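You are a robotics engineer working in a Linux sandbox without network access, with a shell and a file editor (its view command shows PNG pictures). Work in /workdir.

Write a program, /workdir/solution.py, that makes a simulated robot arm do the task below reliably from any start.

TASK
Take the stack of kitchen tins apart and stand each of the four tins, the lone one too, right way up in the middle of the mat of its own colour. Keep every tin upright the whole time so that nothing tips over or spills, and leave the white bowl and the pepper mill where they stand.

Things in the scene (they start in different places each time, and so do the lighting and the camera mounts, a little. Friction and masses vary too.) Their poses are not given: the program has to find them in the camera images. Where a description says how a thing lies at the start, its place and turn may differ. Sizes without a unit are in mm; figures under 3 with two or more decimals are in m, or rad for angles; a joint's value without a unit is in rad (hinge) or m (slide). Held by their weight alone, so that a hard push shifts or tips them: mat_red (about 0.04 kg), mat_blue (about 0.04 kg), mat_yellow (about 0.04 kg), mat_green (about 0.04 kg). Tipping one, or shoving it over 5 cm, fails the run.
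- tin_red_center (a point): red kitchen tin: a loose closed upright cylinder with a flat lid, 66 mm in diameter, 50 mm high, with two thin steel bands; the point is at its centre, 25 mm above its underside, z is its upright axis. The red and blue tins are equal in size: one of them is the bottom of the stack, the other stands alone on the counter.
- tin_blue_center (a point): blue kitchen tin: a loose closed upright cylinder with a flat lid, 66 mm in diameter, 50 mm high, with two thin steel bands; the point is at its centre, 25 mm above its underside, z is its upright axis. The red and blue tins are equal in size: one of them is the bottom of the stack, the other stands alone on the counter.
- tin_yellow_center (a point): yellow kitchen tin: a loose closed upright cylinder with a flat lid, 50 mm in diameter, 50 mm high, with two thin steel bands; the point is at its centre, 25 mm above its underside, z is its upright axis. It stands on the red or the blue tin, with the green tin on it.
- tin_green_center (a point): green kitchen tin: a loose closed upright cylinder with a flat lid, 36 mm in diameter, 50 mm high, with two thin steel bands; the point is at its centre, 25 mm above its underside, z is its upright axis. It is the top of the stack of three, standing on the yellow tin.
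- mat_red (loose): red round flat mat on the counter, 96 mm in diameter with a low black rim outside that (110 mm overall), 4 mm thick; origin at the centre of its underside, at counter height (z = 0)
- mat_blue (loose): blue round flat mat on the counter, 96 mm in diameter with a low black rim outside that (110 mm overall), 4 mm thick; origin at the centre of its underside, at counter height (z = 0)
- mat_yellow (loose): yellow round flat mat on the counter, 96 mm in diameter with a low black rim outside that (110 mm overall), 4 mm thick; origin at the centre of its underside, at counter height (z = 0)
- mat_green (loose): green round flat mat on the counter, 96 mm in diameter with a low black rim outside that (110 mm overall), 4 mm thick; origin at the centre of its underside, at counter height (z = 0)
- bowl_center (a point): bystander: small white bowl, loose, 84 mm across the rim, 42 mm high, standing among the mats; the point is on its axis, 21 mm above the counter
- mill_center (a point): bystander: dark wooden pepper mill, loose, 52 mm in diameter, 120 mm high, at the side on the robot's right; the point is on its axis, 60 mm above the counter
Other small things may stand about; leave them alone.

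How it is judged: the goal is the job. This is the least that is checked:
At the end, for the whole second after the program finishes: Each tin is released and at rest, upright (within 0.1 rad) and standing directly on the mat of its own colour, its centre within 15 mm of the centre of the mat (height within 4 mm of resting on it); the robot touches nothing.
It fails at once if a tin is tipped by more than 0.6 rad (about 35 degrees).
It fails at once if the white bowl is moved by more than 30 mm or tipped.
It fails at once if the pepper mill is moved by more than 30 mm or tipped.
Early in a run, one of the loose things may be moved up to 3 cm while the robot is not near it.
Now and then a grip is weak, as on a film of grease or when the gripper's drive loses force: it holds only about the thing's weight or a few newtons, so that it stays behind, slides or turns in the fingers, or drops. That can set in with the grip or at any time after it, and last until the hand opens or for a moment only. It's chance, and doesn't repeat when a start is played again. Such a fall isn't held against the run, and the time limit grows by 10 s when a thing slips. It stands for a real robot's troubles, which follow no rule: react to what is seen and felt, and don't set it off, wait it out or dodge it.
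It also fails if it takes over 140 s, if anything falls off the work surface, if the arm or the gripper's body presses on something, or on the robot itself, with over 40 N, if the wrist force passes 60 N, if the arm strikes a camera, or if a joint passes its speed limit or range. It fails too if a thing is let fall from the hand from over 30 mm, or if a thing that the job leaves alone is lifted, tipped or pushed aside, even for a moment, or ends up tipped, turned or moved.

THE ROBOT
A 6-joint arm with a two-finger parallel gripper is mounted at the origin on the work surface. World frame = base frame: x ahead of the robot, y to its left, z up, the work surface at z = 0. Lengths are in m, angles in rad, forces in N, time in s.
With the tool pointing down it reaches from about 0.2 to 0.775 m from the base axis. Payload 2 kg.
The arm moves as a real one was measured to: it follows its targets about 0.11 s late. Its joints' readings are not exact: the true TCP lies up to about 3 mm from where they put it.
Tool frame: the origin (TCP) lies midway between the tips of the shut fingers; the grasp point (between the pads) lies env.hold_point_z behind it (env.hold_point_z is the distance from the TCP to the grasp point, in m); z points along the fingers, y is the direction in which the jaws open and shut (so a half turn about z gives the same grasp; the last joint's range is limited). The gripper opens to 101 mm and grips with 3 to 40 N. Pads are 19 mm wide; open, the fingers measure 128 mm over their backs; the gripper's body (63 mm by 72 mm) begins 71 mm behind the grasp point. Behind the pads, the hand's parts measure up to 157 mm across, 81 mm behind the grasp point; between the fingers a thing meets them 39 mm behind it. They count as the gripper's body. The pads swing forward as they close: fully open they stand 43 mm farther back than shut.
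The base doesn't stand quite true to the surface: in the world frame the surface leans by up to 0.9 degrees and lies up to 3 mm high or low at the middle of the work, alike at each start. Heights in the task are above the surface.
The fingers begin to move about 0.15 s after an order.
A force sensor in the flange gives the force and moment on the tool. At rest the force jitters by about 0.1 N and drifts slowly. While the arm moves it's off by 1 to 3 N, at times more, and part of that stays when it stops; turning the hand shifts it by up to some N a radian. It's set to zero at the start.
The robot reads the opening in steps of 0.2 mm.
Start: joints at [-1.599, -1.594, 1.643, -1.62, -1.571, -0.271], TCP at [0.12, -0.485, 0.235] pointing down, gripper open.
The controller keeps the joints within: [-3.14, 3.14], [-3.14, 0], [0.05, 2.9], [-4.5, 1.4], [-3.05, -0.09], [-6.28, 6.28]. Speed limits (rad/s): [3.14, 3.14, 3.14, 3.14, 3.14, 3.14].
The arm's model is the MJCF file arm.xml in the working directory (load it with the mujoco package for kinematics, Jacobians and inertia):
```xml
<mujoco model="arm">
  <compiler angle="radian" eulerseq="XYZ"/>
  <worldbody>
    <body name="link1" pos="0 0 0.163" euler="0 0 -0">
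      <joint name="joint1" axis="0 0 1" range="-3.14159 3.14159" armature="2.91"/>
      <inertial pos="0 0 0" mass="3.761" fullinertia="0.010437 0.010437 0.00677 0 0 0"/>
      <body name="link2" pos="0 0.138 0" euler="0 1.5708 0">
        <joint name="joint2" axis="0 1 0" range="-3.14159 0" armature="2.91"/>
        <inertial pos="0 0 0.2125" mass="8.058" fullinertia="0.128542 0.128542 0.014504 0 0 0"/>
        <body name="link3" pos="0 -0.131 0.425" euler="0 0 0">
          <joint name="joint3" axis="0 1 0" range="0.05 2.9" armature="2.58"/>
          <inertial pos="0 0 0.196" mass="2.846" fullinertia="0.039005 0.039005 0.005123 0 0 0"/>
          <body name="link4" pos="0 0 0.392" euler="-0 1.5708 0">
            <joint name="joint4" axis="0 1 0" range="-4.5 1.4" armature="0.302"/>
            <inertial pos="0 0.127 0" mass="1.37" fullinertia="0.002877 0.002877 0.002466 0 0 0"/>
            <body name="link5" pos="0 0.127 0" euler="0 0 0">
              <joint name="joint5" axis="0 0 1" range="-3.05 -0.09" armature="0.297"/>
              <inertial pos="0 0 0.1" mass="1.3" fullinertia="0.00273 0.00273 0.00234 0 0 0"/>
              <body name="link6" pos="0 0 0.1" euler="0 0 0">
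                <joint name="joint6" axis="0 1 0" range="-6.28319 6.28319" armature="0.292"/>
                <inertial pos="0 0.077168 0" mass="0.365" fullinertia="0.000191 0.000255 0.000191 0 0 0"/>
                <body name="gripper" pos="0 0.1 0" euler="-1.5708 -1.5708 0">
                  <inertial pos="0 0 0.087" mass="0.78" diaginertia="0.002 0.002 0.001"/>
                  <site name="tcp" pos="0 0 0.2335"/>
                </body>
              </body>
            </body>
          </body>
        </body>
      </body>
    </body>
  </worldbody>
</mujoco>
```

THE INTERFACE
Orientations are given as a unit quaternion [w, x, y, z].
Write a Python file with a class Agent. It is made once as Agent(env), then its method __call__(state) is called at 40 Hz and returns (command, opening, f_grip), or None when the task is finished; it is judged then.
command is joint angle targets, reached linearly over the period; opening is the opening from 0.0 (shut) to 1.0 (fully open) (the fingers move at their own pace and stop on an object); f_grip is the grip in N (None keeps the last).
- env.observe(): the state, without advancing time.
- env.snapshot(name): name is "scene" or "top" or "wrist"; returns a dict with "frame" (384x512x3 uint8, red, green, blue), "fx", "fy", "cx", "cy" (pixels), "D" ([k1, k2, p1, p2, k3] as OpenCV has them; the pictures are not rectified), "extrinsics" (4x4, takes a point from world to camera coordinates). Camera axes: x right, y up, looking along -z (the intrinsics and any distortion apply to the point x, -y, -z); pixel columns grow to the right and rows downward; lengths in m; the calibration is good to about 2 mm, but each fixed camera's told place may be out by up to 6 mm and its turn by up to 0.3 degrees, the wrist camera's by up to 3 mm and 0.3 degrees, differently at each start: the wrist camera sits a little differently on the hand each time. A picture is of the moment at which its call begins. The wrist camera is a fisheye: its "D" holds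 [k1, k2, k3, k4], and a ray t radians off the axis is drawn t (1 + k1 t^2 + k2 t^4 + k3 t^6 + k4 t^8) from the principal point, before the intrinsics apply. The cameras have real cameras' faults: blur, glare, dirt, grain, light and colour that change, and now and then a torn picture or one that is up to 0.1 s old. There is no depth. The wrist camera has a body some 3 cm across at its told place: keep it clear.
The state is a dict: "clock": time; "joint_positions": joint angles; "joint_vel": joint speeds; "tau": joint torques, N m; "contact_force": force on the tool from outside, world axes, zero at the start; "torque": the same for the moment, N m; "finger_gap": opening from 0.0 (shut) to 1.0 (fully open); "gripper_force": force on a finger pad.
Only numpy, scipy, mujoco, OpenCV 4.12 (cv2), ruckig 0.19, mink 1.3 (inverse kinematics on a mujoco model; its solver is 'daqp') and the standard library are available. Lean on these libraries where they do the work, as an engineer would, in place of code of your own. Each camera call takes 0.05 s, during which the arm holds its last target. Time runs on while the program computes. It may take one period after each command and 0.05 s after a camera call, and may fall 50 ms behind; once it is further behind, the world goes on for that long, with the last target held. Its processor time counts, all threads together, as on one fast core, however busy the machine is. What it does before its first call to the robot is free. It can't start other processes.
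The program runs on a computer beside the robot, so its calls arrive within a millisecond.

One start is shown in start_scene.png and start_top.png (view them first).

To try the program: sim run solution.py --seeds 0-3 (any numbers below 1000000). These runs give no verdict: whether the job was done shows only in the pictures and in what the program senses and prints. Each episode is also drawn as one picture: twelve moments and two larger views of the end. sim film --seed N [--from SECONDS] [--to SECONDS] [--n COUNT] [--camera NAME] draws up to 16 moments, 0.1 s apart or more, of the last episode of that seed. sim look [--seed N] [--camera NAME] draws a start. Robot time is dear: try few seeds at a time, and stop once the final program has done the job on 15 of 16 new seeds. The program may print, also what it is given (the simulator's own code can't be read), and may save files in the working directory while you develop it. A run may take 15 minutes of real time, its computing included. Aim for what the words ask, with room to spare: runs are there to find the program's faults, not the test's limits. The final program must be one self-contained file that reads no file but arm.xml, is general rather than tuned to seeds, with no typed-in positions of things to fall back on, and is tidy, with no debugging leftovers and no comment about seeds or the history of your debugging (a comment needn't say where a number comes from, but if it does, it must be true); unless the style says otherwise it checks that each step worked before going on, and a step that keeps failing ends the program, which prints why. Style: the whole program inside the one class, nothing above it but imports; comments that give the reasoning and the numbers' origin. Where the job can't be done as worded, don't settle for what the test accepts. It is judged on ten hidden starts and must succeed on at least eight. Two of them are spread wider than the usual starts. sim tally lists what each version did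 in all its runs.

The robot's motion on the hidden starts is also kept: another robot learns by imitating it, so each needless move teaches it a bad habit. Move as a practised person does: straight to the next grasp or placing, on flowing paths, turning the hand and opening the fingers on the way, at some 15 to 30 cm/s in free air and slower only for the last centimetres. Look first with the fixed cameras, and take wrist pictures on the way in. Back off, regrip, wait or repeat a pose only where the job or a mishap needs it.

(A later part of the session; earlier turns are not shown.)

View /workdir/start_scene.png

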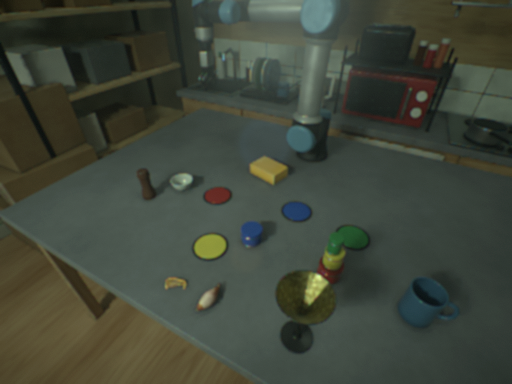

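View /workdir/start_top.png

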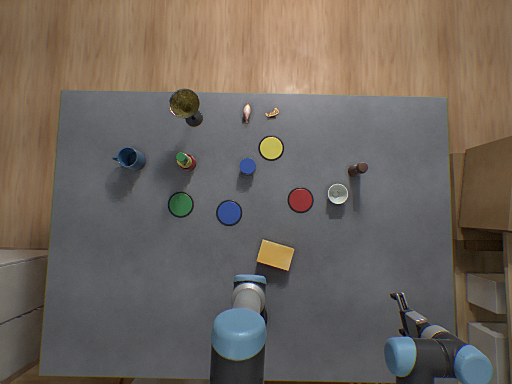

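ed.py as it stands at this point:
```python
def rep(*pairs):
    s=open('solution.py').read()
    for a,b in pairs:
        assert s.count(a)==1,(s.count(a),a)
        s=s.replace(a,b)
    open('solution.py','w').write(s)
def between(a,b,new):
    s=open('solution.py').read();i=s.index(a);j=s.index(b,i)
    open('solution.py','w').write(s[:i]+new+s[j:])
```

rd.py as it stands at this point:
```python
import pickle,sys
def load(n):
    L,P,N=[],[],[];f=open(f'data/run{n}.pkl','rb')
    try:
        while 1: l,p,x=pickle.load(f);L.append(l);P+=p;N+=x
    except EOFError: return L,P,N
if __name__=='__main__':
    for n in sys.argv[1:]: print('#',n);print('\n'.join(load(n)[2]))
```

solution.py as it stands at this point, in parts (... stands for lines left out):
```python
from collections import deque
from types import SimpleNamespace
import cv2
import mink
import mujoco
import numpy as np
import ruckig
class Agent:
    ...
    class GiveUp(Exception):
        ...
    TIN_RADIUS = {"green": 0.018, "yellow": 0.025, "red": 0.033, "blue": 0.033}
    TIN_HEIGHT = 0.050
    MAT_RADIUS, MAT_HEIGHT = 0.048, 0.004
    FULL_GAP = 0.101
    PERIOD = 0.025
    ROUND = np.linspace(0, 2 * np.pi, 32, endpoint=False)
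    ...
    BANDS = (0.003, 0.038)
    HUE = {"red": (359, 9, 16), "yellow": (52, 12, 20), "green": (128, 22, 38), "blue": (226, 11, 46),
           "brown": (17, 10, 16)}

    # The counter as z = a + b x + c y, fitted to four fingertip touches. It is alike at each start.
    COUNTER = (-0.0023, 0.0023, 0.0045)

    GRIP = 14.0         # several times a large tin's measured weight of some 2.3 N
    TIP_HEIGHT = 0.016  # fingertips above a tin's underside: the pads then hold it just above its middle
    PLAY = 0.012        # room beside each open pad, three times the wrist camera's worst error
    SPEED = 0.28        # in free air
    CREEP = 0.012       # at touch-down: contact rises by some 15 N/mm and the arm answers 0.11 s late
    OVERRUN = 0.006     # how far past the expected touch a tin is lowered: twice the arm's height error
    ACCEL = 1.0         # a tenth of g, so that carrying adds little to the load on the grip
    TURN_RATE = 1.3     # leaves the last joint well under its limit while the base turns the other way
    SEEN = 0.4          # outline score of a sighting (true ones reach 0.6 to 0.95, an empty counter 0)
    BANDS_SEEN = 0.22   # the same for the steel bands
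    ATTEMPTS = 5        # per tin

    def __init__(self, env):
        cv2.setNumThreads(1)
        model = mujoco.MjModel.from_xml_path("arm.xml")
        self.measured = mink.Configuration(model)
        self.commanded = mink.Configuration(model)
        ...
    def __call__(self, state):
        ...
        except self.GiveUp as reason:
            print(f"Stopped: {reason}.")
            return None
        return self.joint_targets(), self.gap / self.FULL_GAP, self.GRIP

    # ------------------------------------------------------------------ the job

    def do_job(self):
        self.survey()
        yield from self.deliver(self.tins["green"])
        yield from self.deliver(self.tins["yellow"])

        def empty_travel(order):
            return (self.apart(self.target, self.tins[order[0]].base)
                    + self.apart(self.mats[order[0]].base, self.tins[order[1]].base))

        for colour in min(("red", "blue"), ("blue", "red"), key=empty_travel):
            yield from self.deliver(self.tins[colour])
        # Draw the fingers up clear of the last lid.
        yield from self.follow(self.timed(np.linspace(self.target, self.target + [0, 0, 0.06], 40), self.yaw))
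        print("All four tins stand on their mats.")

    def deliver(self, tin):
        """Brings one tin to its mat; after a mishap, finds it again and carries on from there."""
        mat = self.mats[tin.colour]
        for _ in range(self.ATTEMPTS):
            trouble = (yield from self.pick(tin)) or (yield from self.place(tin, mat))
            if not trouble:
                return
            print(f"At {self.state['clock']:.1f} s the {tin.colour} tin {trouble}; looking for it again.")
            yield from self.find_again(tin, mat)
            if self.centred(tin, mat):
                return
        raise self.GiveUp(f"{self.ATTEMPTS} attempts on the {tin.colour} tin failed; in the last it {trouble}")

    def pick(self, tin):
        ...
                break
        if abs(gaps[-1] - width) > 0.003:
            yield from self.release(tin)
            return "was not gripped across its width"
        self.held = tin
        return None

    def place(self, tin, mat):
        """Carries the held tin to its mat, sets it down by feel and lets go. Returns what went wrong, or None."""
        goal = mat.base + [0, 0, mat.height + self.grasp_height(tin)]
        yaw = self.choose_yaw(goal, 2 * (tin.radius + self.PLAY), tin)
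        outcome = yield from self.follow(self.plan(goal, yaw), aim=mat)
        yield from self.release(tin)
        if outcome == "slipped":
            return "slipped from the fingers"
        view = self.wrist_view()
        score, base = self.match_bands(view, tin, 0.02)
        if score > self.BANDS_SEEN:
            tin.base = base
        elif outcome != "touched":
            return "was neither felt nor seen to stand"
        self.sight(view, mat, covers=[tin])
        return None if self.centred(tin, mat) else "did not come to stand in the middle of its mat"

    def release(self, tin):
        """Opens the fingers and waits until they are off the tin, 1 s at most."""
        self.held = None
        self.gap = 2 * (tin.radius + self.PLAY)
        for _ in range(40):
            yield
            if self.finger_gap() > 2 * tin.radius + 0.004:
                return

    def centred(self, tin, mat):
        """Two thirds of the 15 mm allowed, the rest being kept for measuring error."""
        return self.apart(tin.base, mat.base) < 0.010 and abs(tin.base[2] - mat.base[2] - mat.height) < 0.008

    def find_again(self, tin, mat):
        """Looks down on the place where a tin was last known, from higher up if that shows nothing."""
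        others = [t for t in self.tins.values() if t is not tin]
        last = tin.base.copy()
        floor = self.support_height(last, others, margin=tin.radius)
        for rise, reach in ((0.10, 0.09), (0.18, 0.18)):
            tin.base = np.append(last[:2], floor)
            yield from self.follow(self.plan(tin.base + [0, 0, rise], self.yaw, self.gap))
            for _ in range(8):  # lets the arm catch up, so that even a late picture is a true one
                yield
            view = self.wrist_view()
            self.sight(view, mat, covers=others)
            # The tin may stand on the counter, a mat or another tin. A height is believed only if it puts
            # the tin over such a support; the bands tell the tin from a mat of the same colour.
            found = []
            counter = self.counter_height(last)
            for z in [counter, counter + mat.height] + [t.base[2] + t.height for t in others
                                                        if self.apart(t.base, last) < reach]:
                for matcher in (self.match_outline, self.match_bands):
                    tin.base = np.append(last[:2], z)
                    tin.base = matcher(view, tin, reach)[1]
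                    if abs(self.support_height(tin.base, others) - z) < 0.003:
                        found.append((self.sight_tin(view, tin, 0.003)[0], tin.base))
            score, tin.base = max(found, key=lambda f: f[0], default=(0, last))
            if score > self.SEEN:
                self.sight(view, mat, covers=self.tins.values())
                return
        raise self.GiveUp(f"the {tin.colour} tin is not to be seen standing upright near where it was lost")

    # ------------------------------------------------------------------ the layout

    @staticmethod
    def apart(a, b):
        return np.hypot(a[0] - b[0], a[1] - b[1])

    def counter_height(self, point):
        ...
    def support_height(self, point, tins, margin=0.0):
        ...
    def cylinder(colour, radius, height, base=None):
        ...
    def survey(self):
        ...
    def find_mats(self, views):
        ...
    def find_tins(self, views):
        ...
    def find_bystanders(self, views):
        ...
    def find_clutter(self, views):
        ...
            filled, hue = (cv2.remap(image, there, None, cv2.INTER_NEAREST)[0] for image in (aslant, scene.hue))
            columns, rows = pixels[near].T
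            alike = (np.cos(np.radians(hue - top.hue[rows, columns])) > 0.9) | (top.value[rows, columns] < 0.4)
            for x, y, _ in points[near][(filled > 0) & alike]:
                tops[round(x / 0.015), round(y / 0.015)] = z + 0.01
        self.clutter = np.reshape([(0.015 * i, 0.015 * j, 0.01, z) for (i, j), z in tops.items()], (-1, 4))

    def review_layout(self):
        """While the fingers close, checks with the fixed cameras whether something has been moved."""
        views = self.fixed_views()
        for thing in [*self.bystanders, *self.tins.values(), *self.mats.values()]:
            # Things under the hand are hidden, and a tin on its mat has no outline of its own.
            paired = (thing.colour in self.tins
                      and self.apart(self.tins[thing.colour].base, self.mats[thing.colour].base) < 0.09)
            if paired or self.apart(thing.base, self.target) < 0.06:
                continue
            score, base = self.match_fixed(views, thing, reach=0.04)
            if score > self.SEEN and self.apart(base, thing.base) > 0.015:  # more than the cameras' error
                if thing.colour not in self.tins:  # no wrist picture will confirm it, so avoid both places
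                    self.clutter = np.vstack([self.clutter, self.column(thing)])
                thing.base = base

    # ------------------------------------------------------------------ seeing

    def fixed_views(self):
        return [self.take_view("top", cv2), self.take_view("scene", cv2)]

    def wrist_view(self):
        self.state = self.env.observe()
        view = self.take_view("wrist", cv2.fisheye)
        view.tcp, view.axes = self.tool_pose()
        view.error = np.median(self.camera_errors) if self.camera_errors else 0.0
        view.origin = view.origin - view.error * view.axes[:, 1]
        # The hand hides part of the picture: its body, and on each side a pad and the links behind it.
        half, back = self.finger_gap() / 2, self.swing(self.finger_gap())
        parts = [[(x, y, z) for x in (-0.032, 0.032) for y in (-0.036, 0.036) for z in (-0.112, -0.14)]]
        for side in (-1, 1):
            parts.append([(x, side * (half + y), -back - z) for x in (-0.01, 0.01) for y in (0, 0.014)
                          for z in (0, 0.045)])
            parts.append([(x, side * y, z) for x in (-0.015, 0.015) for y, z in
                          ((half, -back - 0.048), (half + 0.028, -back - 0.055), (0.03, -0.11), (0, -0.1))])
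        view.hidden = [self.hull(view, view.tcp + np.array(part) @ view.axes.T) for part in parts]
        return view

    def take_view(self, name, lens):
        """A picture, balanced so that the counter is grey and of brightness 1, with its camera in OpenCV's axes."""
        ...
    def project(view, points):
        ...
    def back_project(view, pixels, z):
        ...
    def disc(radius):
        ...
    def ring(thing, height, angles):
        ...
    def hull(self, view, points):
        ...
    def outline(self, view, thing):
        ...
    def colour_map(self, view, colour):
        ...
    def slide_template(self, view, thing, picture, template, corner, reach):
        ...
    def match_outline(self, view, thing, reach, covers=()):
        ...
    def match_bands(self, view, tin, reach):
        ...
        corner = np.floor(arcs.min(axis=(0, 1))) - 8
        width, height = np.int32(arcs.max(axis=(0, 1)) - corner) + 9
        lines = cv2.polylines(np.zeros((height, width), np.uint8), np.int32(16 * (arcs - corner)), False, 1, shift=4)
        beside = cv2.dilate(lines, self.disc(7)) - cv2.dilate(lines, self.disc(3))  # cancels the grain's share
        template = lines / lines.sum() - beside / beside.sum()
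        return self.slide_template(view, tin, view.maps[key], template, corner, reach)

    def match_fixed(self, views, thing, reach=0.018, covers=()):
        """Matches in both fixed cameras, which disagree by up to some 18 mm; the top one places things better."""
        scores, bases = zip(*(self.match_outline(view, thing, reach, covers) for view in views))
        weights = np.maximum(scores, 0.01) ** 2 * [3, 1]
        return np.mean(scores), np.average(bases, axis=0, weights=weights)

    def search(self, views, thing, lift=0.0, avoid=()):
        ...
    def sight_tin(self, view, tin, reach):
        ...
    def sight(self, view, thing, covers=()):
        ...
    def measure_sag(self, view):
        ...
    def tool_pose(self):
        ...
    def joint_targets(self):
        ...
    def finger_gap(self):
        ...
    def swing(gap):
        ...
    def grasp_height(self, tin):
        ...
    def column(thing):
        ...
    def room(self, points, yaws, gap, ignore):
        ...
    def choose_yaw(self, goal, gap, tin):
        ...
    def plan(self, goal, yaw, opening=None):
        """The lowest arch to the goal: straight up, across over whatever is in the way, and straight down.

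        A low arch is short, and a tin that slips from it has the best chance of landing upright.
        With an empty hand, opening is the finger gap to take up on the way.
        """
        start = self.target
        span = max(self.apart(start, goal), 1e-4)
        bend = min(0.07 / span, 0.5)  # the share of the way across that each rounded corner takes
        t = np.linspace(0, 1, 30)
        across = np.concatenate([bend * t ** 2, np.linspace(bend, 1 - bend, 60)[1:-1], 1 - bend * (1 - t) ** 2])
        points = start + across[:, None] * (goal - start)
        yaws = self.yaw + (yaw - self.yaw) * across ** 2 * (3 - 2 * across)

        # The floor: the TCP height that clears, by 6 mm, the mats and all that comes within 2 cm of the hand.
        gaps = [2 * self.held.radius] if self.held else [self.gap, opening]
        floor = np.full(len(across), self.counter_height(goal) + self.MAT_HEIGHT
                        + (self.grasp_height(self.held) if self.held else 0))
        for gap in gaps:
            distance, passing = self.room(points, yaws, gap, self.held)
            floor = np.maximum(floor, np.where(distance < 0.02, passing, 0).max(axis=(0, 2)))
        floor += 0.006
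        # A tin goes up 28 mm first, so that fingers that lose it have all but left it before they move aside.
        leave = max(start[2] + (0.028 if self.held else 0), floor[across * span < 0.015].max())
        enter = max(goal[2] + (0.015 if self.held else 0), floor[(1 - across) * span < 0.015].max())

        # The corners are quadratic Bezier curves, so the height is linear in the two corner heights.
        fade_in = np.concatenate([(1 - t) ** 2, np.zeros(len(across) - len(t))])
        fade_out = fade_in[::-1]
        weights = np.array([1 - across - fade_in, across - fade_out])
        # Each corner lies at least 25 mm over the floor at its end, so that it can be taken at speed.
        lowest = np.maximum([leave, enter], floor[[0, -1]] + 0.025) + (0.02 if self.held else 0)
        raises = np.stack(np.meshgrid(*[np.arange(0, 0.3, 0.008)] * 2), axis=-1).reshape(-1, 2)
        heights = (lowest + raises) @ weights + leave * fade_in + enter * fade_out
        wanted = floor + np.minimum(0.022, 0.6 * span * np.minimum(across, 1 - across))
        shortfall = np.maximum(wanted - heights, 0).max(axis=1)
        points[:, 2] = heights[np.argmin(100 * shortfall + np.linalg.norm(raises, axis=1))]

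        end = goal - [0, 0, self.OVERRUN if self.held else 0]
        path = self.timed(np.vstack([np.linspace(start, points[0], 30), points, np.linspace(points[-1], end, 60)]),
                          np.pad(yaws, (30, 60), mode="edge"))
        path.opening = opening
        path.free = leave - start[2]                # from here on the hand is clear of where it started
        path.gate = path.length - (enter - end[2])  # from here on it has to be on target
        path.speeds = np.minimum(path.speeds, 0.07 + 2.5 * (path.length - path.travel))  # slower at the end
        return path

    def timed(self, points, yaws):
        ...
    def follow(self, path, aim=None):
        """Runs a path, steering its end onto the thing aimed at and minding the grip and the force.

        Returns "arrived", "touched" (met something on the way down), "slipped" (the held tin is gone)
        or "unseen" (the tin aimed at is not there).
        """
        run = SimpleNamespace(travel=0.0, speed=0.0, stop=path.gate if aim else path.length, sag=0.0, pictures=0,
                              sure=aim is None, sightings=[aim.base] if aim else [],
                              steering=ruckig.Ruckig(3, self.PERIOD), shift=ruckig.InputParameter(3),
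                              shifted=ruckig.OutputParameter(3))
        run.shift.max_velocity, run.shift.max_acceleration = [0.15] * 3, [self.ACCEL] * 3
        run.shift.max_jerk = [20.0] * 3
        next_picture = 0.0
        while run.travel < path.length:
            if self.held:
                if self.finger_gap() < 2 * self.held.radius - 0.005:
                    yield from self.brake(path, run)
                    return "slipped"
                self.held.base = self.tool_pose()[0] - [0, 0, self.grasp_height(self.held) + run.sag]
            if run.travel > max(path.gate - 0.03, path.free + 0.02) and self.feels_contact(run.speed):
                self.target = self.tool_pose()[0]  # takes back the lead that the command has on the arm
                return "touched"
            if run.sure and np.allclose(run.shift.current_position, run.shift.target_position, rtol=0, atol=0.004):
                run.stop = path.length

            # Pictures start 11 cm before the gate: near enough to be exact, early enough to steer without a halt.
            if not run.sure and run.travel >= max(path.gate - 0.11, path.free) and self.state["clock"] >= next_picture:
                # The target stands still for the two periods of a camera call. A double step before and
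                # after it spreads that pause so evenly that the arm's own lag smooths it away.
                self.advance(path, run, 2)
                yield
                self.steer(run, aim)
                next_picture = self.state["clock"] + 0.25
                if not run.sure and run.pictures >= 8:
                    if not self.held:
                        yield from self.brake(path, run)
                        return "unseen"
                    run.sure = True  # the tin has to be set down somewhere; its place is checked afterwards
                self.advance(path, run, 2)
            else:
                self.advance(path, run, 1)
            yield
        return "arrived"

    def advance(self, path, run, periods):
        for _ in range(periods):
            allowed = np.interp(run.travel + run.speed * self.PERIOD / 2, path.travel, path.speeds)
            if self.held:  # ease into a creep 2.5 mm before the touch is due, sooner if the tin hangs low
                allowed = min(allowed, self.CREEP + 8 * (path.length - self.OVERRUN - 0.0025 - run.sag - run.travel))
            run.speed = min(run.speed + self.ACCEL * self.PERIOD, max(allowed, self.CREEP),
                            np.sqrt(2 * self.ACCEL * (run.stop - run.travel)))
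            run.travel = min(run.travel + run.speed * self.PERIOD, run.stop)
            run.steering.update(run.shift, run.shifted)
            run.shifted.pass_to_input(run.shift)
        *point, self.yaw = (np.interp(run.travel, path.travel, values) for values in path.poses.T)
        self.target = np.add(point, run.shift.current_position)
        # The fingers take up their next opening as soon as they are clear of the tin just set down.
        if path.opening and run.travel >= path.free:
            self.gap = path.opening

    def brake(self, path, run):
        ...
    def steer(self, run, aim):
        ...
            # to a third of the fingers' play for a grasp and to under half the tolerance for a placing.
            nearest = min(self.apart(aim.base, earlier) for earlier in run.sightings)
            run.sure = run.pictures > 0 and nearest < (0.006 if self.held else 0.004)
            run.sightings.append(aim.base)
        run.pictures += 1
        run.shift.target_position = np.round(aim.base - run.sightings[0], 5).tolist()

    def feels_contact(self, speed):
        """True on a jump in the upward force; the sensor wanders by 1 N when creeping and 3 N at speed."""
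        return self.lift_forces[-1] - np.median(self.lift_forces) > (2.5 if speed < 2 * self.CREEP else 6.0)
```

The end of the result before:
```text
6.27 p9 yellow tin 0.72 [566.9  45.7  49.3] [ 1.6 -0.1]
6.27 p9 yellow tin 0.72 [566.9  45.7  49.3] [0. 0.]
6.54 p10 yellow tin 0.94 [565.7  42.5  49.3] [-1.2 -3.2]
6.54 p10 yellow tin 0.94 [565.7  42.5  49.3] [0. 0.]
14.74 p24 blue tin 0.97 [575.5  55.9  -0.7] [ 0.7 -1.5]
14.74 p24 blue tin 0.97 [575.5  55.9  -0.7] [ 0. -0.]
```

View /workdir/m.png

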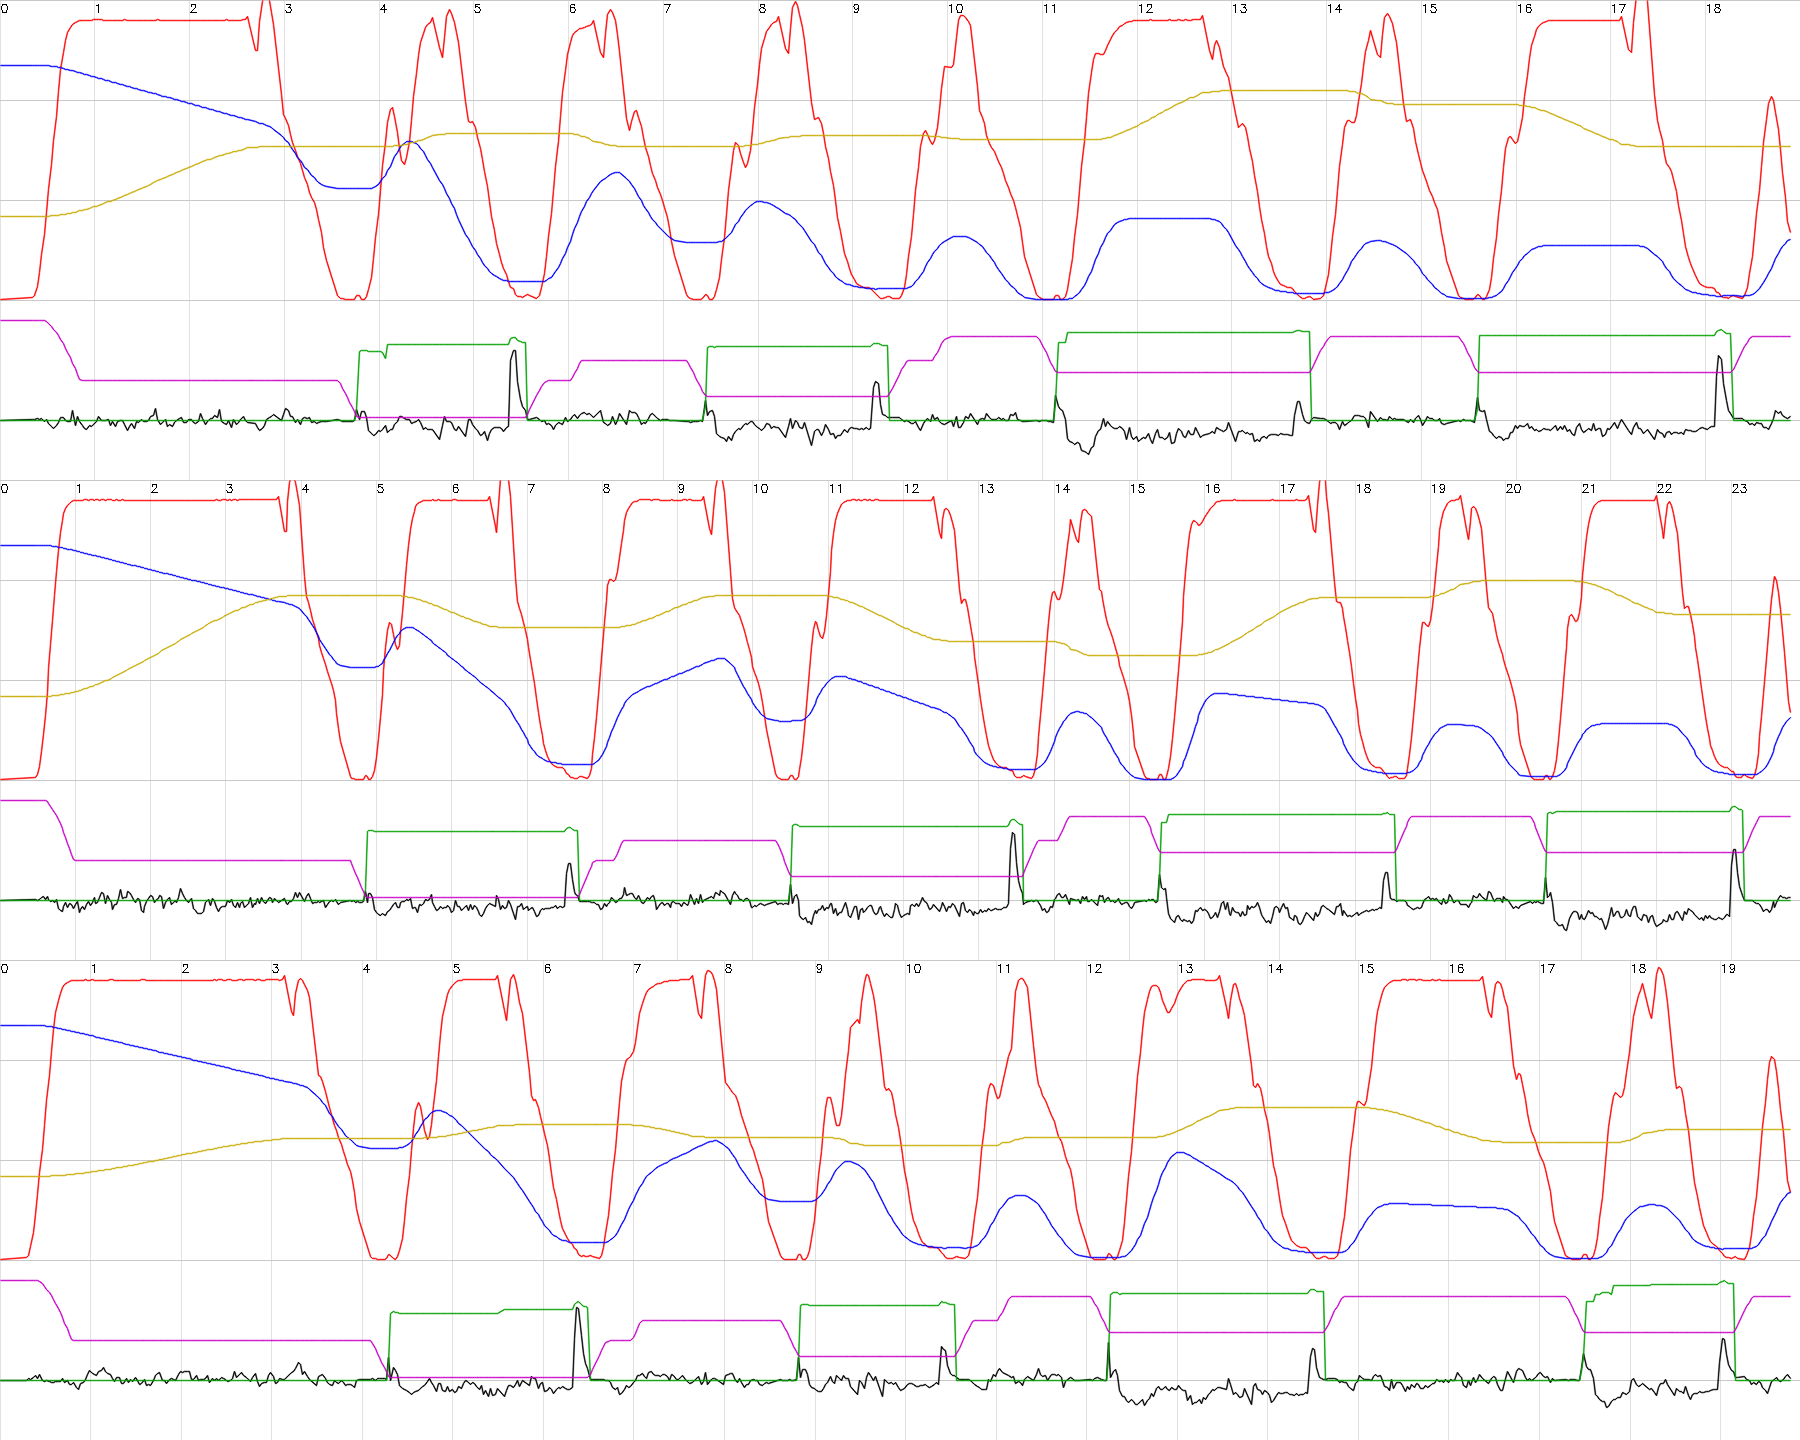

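```bash
cd /workdir; python - <<'E'
from ed import *
between('    def do_job','    def deliver','''    def do_job(self):
        self.survey()
        for _ in range(2 * len(self.tins)):  # a tin that is moved after it was placed comes up again
            tin = self.next_tin()
            if tin is None:
                break
            yield from self.deliver(tin)
        else:
            raise self.GiveUp("the tins do not stay in the middle of their mats")
        # Draw the fingers up clear of the last lid.
        yield from self.follow(self.timed(np.linspace(self.target, self.target + [0, 0, 0.06], 40), self.yaw))
        print("All four tins stand on their mats.")

    def next_tin(self):
        """The stack from the top down, then the two large tins in the order with less empty travel."""
        waiting = [tin for colour, tin in self.tins.items() if not self.centred(tin, self.mats[colour])]
        if [tin.colour for tin in waiting] == ["red", "blue"]:
            waiting = min(waiting, waiting[::-1], key=lambda pair: self.apart(self.target, pair[0].base)
                          + self.apart(self.mats[pair[0].colour].base, pair[1].base))
        return waiting[0] if waiting else None

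''')
between('    def place(','    def release','''    def place(self, tin, mat):
        """Carries the held tin to its mat, sets it down by feel and lets go. Returns what went wrong, or None."""
        for _ in range(3):
            goal = mat.base + [0, 0, mat.height + self.grasp_height(tin)]
            yaw = self.choose_yaw(goal, 2 * (tin.radius + self.PLAY), tin)
            outcome = yield from self.follow(self.plan(goal, yaw), aim=mat)
            # A tin can hang low only by as much as the pads overlap it. A touch higher up is not the mat.
            if outcome != "touched" or self.target[2] - goal[2] < tin.height - self.TIP_HEIGHT:
                break
        else:
            raise self.GiveUp(f"something is in the way over the {mat.colour} mat")
        yield from self.release(tin)
        if outcome == "slipped":
            return "slipped from the fingers"
        tin.base[2] = mat.base[2] + mat.height
        view = self.wrist_view()
        score, base = self.match_bands(view, tin, 0.02)
        if score > self.BANDS_SEEN:
            tin.base = base
        elif outcome != "touched":
            return "was neither felt nor seen to stand"
        self.sight(view, mat, covers=[tin])
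        return None if self.centred(tin, mat) else "did not come to stand in the middle of its mat"

''')
between('    def find_again','    # ------------------------------------------------------------------ the layout','''    def find_again(self, tin):
        """Looks for a lost tin from where the hand is, then from above, then where the fixed cameras suggest."""
        place = tin.base
        # From where it is the hand may hide part of the tin, so only a clear sighting will do.
        if (yield from self.look_for(tin, place, None)) > 2 * self.SEEN:
            return
        for rise in (0.09, 0.16):
            if (yield from self.look_for(tin, place, rise)) > self.SEEN:
                return
        views = self.fixed_views()
        score, place = max((self.search(views, tin, lift=storey * tin.height)[0] for storey in range(3)),
                           key=lambda result: result[0])
        if score < self.SEEN / 2 or (yield from self.look_for(tin, place, 0.09)) <= self.SEEN:
            raise self.GiveUp(f"the {tin.colour} tin is nowhere to be seen standing upright")

    def look_for(self, tin, place, rise):
        """Seeks a tin around a place with the wrist camera, from rise above it if given. Returns the score."""
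        mat = self.mats[tin.colour]
        others = [other for other in self.tins.values() if other is not tin]
        tin.base = place = np.append(place[:2], self.support_height(place, others, margin=tin.radius))
        if rise:
            yield from self.follow(self.plan(place + [0, 0, rise], self.yaw, self.gap))
        for _ in range(6):  # lets the arm and the tin settle, so that even a late picture is a true one
            yield
        view = self.wrist_view()
        reach = rise or 0.07  # about as far as the hand runs on after a slip, and more from higher up
        # The tin may stand on the counter, a mat or another tin. A height is believed only if it puts
        # the tin over such a support.
        counter = self.counter_height(place)
        lids = [other.base[2] + other.height for other in others if self.apart(other.base, place) < reach]
        found = [(0.0, place)]
        for z in [counter, counter + mat.height] + lids:
            for match in (self.match_outline, self.match_bands):
                tin.base = np.append(place[:2], z)
                tin.base = match(view, tin, reach)[1]
                if abs(self.support_height(tin.base, others, margin=0.005) - z) < 0.003:
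                    found.append(self.sight_tin(view, tin, 0.006))
        score, tin.base = max(found, key=lambda result: result[0])
        if score > self.SEEN:
            self.sight(view, mat, covers=self.tins.values())
        return score

''')
between('    def review_layout','    # ------------------------------------------------------------------ seeing','''    def review_layout(self):
        """While the fingers close, checks with the fixed cameras whether something has been moved."""
        views = self.fixed_views()
        free = list(self.bystanders)
        for colour, tin in self.tins.items():
            mat = self.mats[colour]
            if self.centred(tin, mat):
                self.review_placed(views[1], tin, mat)
            elif self.apart(tin.base, mat.base) > tin.radius + mat.radius:
                free += [tin, mat]
        for thing in free:
            if self.apart(thing.base, self.target) < 0.06:  # hidden under the hand
                continue
            # The arm often blocks one camera, so a clear sighting in the other is enough.
            bystander = thing.colour not in self.tins
            score, base = self.match_fixed(views, thing, reach=0.04, combine=max)
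            if score > (0.45 if bystander else 0.7) and self.apart(base, thing.base) > self.DISAGREEMENT:
                if bystander:  # no wrist picture will confirm it, so keep clear of both places
                    self.clutter = np.vstack([self.clutter, self.column(thing)])
                thing.base = base

    def review_placed(self, scene, tin, mat):
        """Notes if a placed tin has left the middle of its mat; to the slanting camera it sticks out beyond it."""
        mat_seen = self.cylinder(mat.colour, mat.radius, mat.height)
        mat_score, mat_seen.base = self.match_outline(scene, mat, 0.04, covers=[tin])
        tin_seen = self.cylinder(tin.colour, tin.radius, tin.height, mat_seen.base + [0, 0, mat.height])
        for reach in (0.04, 0.01):
            tin_score, tin_seen.base = self.match_outline(scene, tin_seen, reach, covers=[mat_seen])
            mat_score, mat_seen.base = self.match_outline(scene, mat_seen, 0.01, covers=[tin_seen])
        # In plain view the offset is good to some 6 mm; a partly hidden pair scores under 0.65.
        if min(tin_score, mat_score) > 0.65 and self.apart(tin_seen.base, mat_seen.base) > 0.013:
            tin.base, mat.base = tin_seen.base, mat_seen.base

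''')
rep(('self.find_again(tin, mat)','self.find_again(tin)'),
('''reach=0.018, covers=()):
        """Matches in both fixed cameras, which disagree by up to some 18 mm; the top one places things better."""''','''reach=DISAGREEMENT, covers=(), combine=np.mean):
        """Matches in both fixed cameras. The clearer sighting places the thing; of equal ones, mostly the top one."""'''),
('** 2 * [3, 1]\n        return np.mean(scores)','** 4 * [3, 1]\n        return combine(scores)'),
('''    ATTEMPTS = 5 ''','''    DISAGREEMENT = 0.018  # about the most by which the two fixed cameras were seen to differ on a place
    ATTEMPTS = 5 '''),
('SPEED = 0.28 ','SPEED = 0.26 '),
('''        # The floor: the TCP height that clears, by 6 mm, the mats and all that comes within 2 cm of the hand.
''','''        # The floor: the TCP height that clears, by 6 mm, the mats and all that comes within 2 cm of the hand.
        # It falls away gently for 3 cm more, since a thing may have been moved that far unseen.
'''),
('''            floor = np.maximum(floor, np.where(distance < 0.02, passing, 0).max(axis=(0, 2)))
''','''            passing = passing - 0.6 * np.maximum(distance - 0.02, 0)
            floor = np.maximum(floor, np.where(distance < 0.05, passing, 0).max(axis=(0, 2)))
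'''),
('''                next_picture = self.state["clock"] + 0.25
''','''                # The second picture comes from nearly overhead; any more follow quickly, the gate being near.
                next_picture = self.state["clock"] + (0.25 if run.pictures == 1 else 0.1)
'''),
('run.pictures >= 8','run.pictures >= 10'),
('''        *point, self.yaw = (np.interp(run.travel, path.travel, values) for values in path.poses.T)
''','''        *point, yaw = (np.interp(run.travel, path.travel, values) for values in path.poses.T)
        most = 1.2 * self.TURN_RATE * periods * self.PERIOD  # binds only on a path too short for its turn
        self.yaw += np.clip(yaw - self.yaw, -most, most)
'''),
('''            if run.sure and np.allclose(run.shift.current_position, run.shift.target_position, rtol=0, atol=0.004):
''','''            if (run.sure and self.apart(run.shift.current_position, run.shift.target_position) < 0.004
                    and abs(path.poses[-1, 3] - self.yaw) < 0.2):
'''),
('''            if run.travel > max(path.gate - 0.03, path.free + 0.02) and self.feels_contact(run.speed):
''','''            due = self.held is not None and path.length - run.travel < self.OVERRUN + run.sag + 0.003
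            if run.travel > max(path.gate - 0.03, path.free + 0.02) and self.feels_contact(due):
'''))
s=open('solution.py').read();s=s[:s.index('    def feels_contact')]+'''    def feels_contact(self, creeping):
        """True on a jump in the upward force, which wanders by about 1 N when creeping and 3 N at speed."""
        rise = np.array(self.lift_forces) - np.median(self.lift_forces)
        return rise[-1] > 2.5 if creeping else rise[-1] > 6.0 and rise[-2] + rise[-1] > 10.0
'''
open('solution.py','w').write(s)
E
python - <<'E'
from rd import *
import numpy as np
for n in range(6):
  L,P,N=load(n);f=np.array([l[0]['contact_force'][2] for l in L]);sp=np.r_[0,np.linalg.norm(np.diff([l[1] for l in L],axis=0),axis=1)]
  r=np.array([f[i]-np.median(f[max(0,i-9):i+1]) for i in range(len(f))]);print(np.sort(r[sp>.0025])[-3:].round(1),[l.split()[-1] for l in N if 'touched' in l])
E
cat > inj_tail.py <<'E'

Logged=Agent
class Agent(Logged):
    """Test only: loosens the fingers behind the program's back."""
    def __call__(s,st):
        r=super().__call__(st);t=st['clock']
        if not hasattr(s,'done'): s.done=set();s.until=-1;s.t0=None
        if r is None: return r
        if s.held and s.held.colour not in s.done:
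            s.t0=s.t0 or t
            mode=MODES[len(s.done)];d=s.apart(s.target,s.mats[s.held.colour].base)
            if mode=='stay' or (mode=='mid' and t-s.t0>.6) or (mode=='late' and d<.04) or (mode=='slide' and t-s.t0>.3):
                s.done.add(s.held.colour);s.t0=None;s.w=(2*s.held.radius+(.001 if mode=='slide' else .002))/.101
                s.until=t+{'stay':.33,'slide':.04}.get(mode,.15);print('inject',mode,s.held.colour,round(t,2))
        return (r[0],s.w,r[2]) if t<s.until else r
E
cat > inj.sh <<'E'
(cat solution.py dbg_tail.py; echo "MODES='$2'.split(',')"; cat inj_tail.py) > inj.py; sim run inj.py --seeds $1 | tee out.txt
awk '/^seed [0-9]+:/{s=$2;sub(":","",s)} /data\/r_/{system("mv " $1 " data/runi" s ".pkl")}' out.txt
E
bash inj.sh 6 stay,late,mid,slide;  bash inj.sh 7 mid,stay,late,mid
```

```text
[3.2 3.5 5.6] ['8.8', '6.2', '6.3', '6.3']
[2.9 2.9 3.7] ['5.9', '6.0', '12.5', '6.3']
[3.  3.  3.2] ['6.1', '6.2', '6.3', '6.3']
[2.6 2.7 2.8] ['6.1', '6.1', '6.2', '6.1']
[3.1 3.2 3.4] ['6.1', '35.1', '6.1', '6.3']
[3.1 3.1 3.2] ['8.0', '6.1', '6.1', '12.7']
seed 6: stopped at 16.46 s: the force at the wrist passed 60 N (16.46 s, 0.28 s of it while the program computed)
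  peaks (forces smoothed over 0.04 s; joint_speed as a share of its limit): {'wrist_N': 65.94, 'joint_speed': 0.21}
  printed:
    data/r_5969729501.pkl
    inject stay green 2.53
    At 3.6 s the green tin slipped from the fingers; looking for it again.
    inject late yellow 15.98
seed 6 drawn, picture: /workdir/pics/film_22_6.png
1 run
seed 7: ran (14.92 s, 0.09 s of it while the program computed)
  peaks (forces smoothed over 0.04 s; joint_speed as a share of its limit): {'wrist_N': 44.61, 'joint_speed': 0.21}
  printed:
    data/r_5997716693.pkl
    inject mid green 4.52
    At 5.4 s the green tin slipped from the fingers; looking for it again.
    At 7.3 s the green tin could not be approached where it was expected; looking for it again.
    At 9.1 s the green tin could not be approached where it was expected; looking for it again.
    At 10.8 s the green tin could not be approached where it was expected; looking for it again.
    At 12.6 s the green tin could not be approached where it was expected; looking for it again.
    Stopped: 5 attempts on the green tin failed; in the last it could not be approached where it was expected.
seed 7 drawn, picture: /workdir/pics/film_23_7.png
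1 run
```

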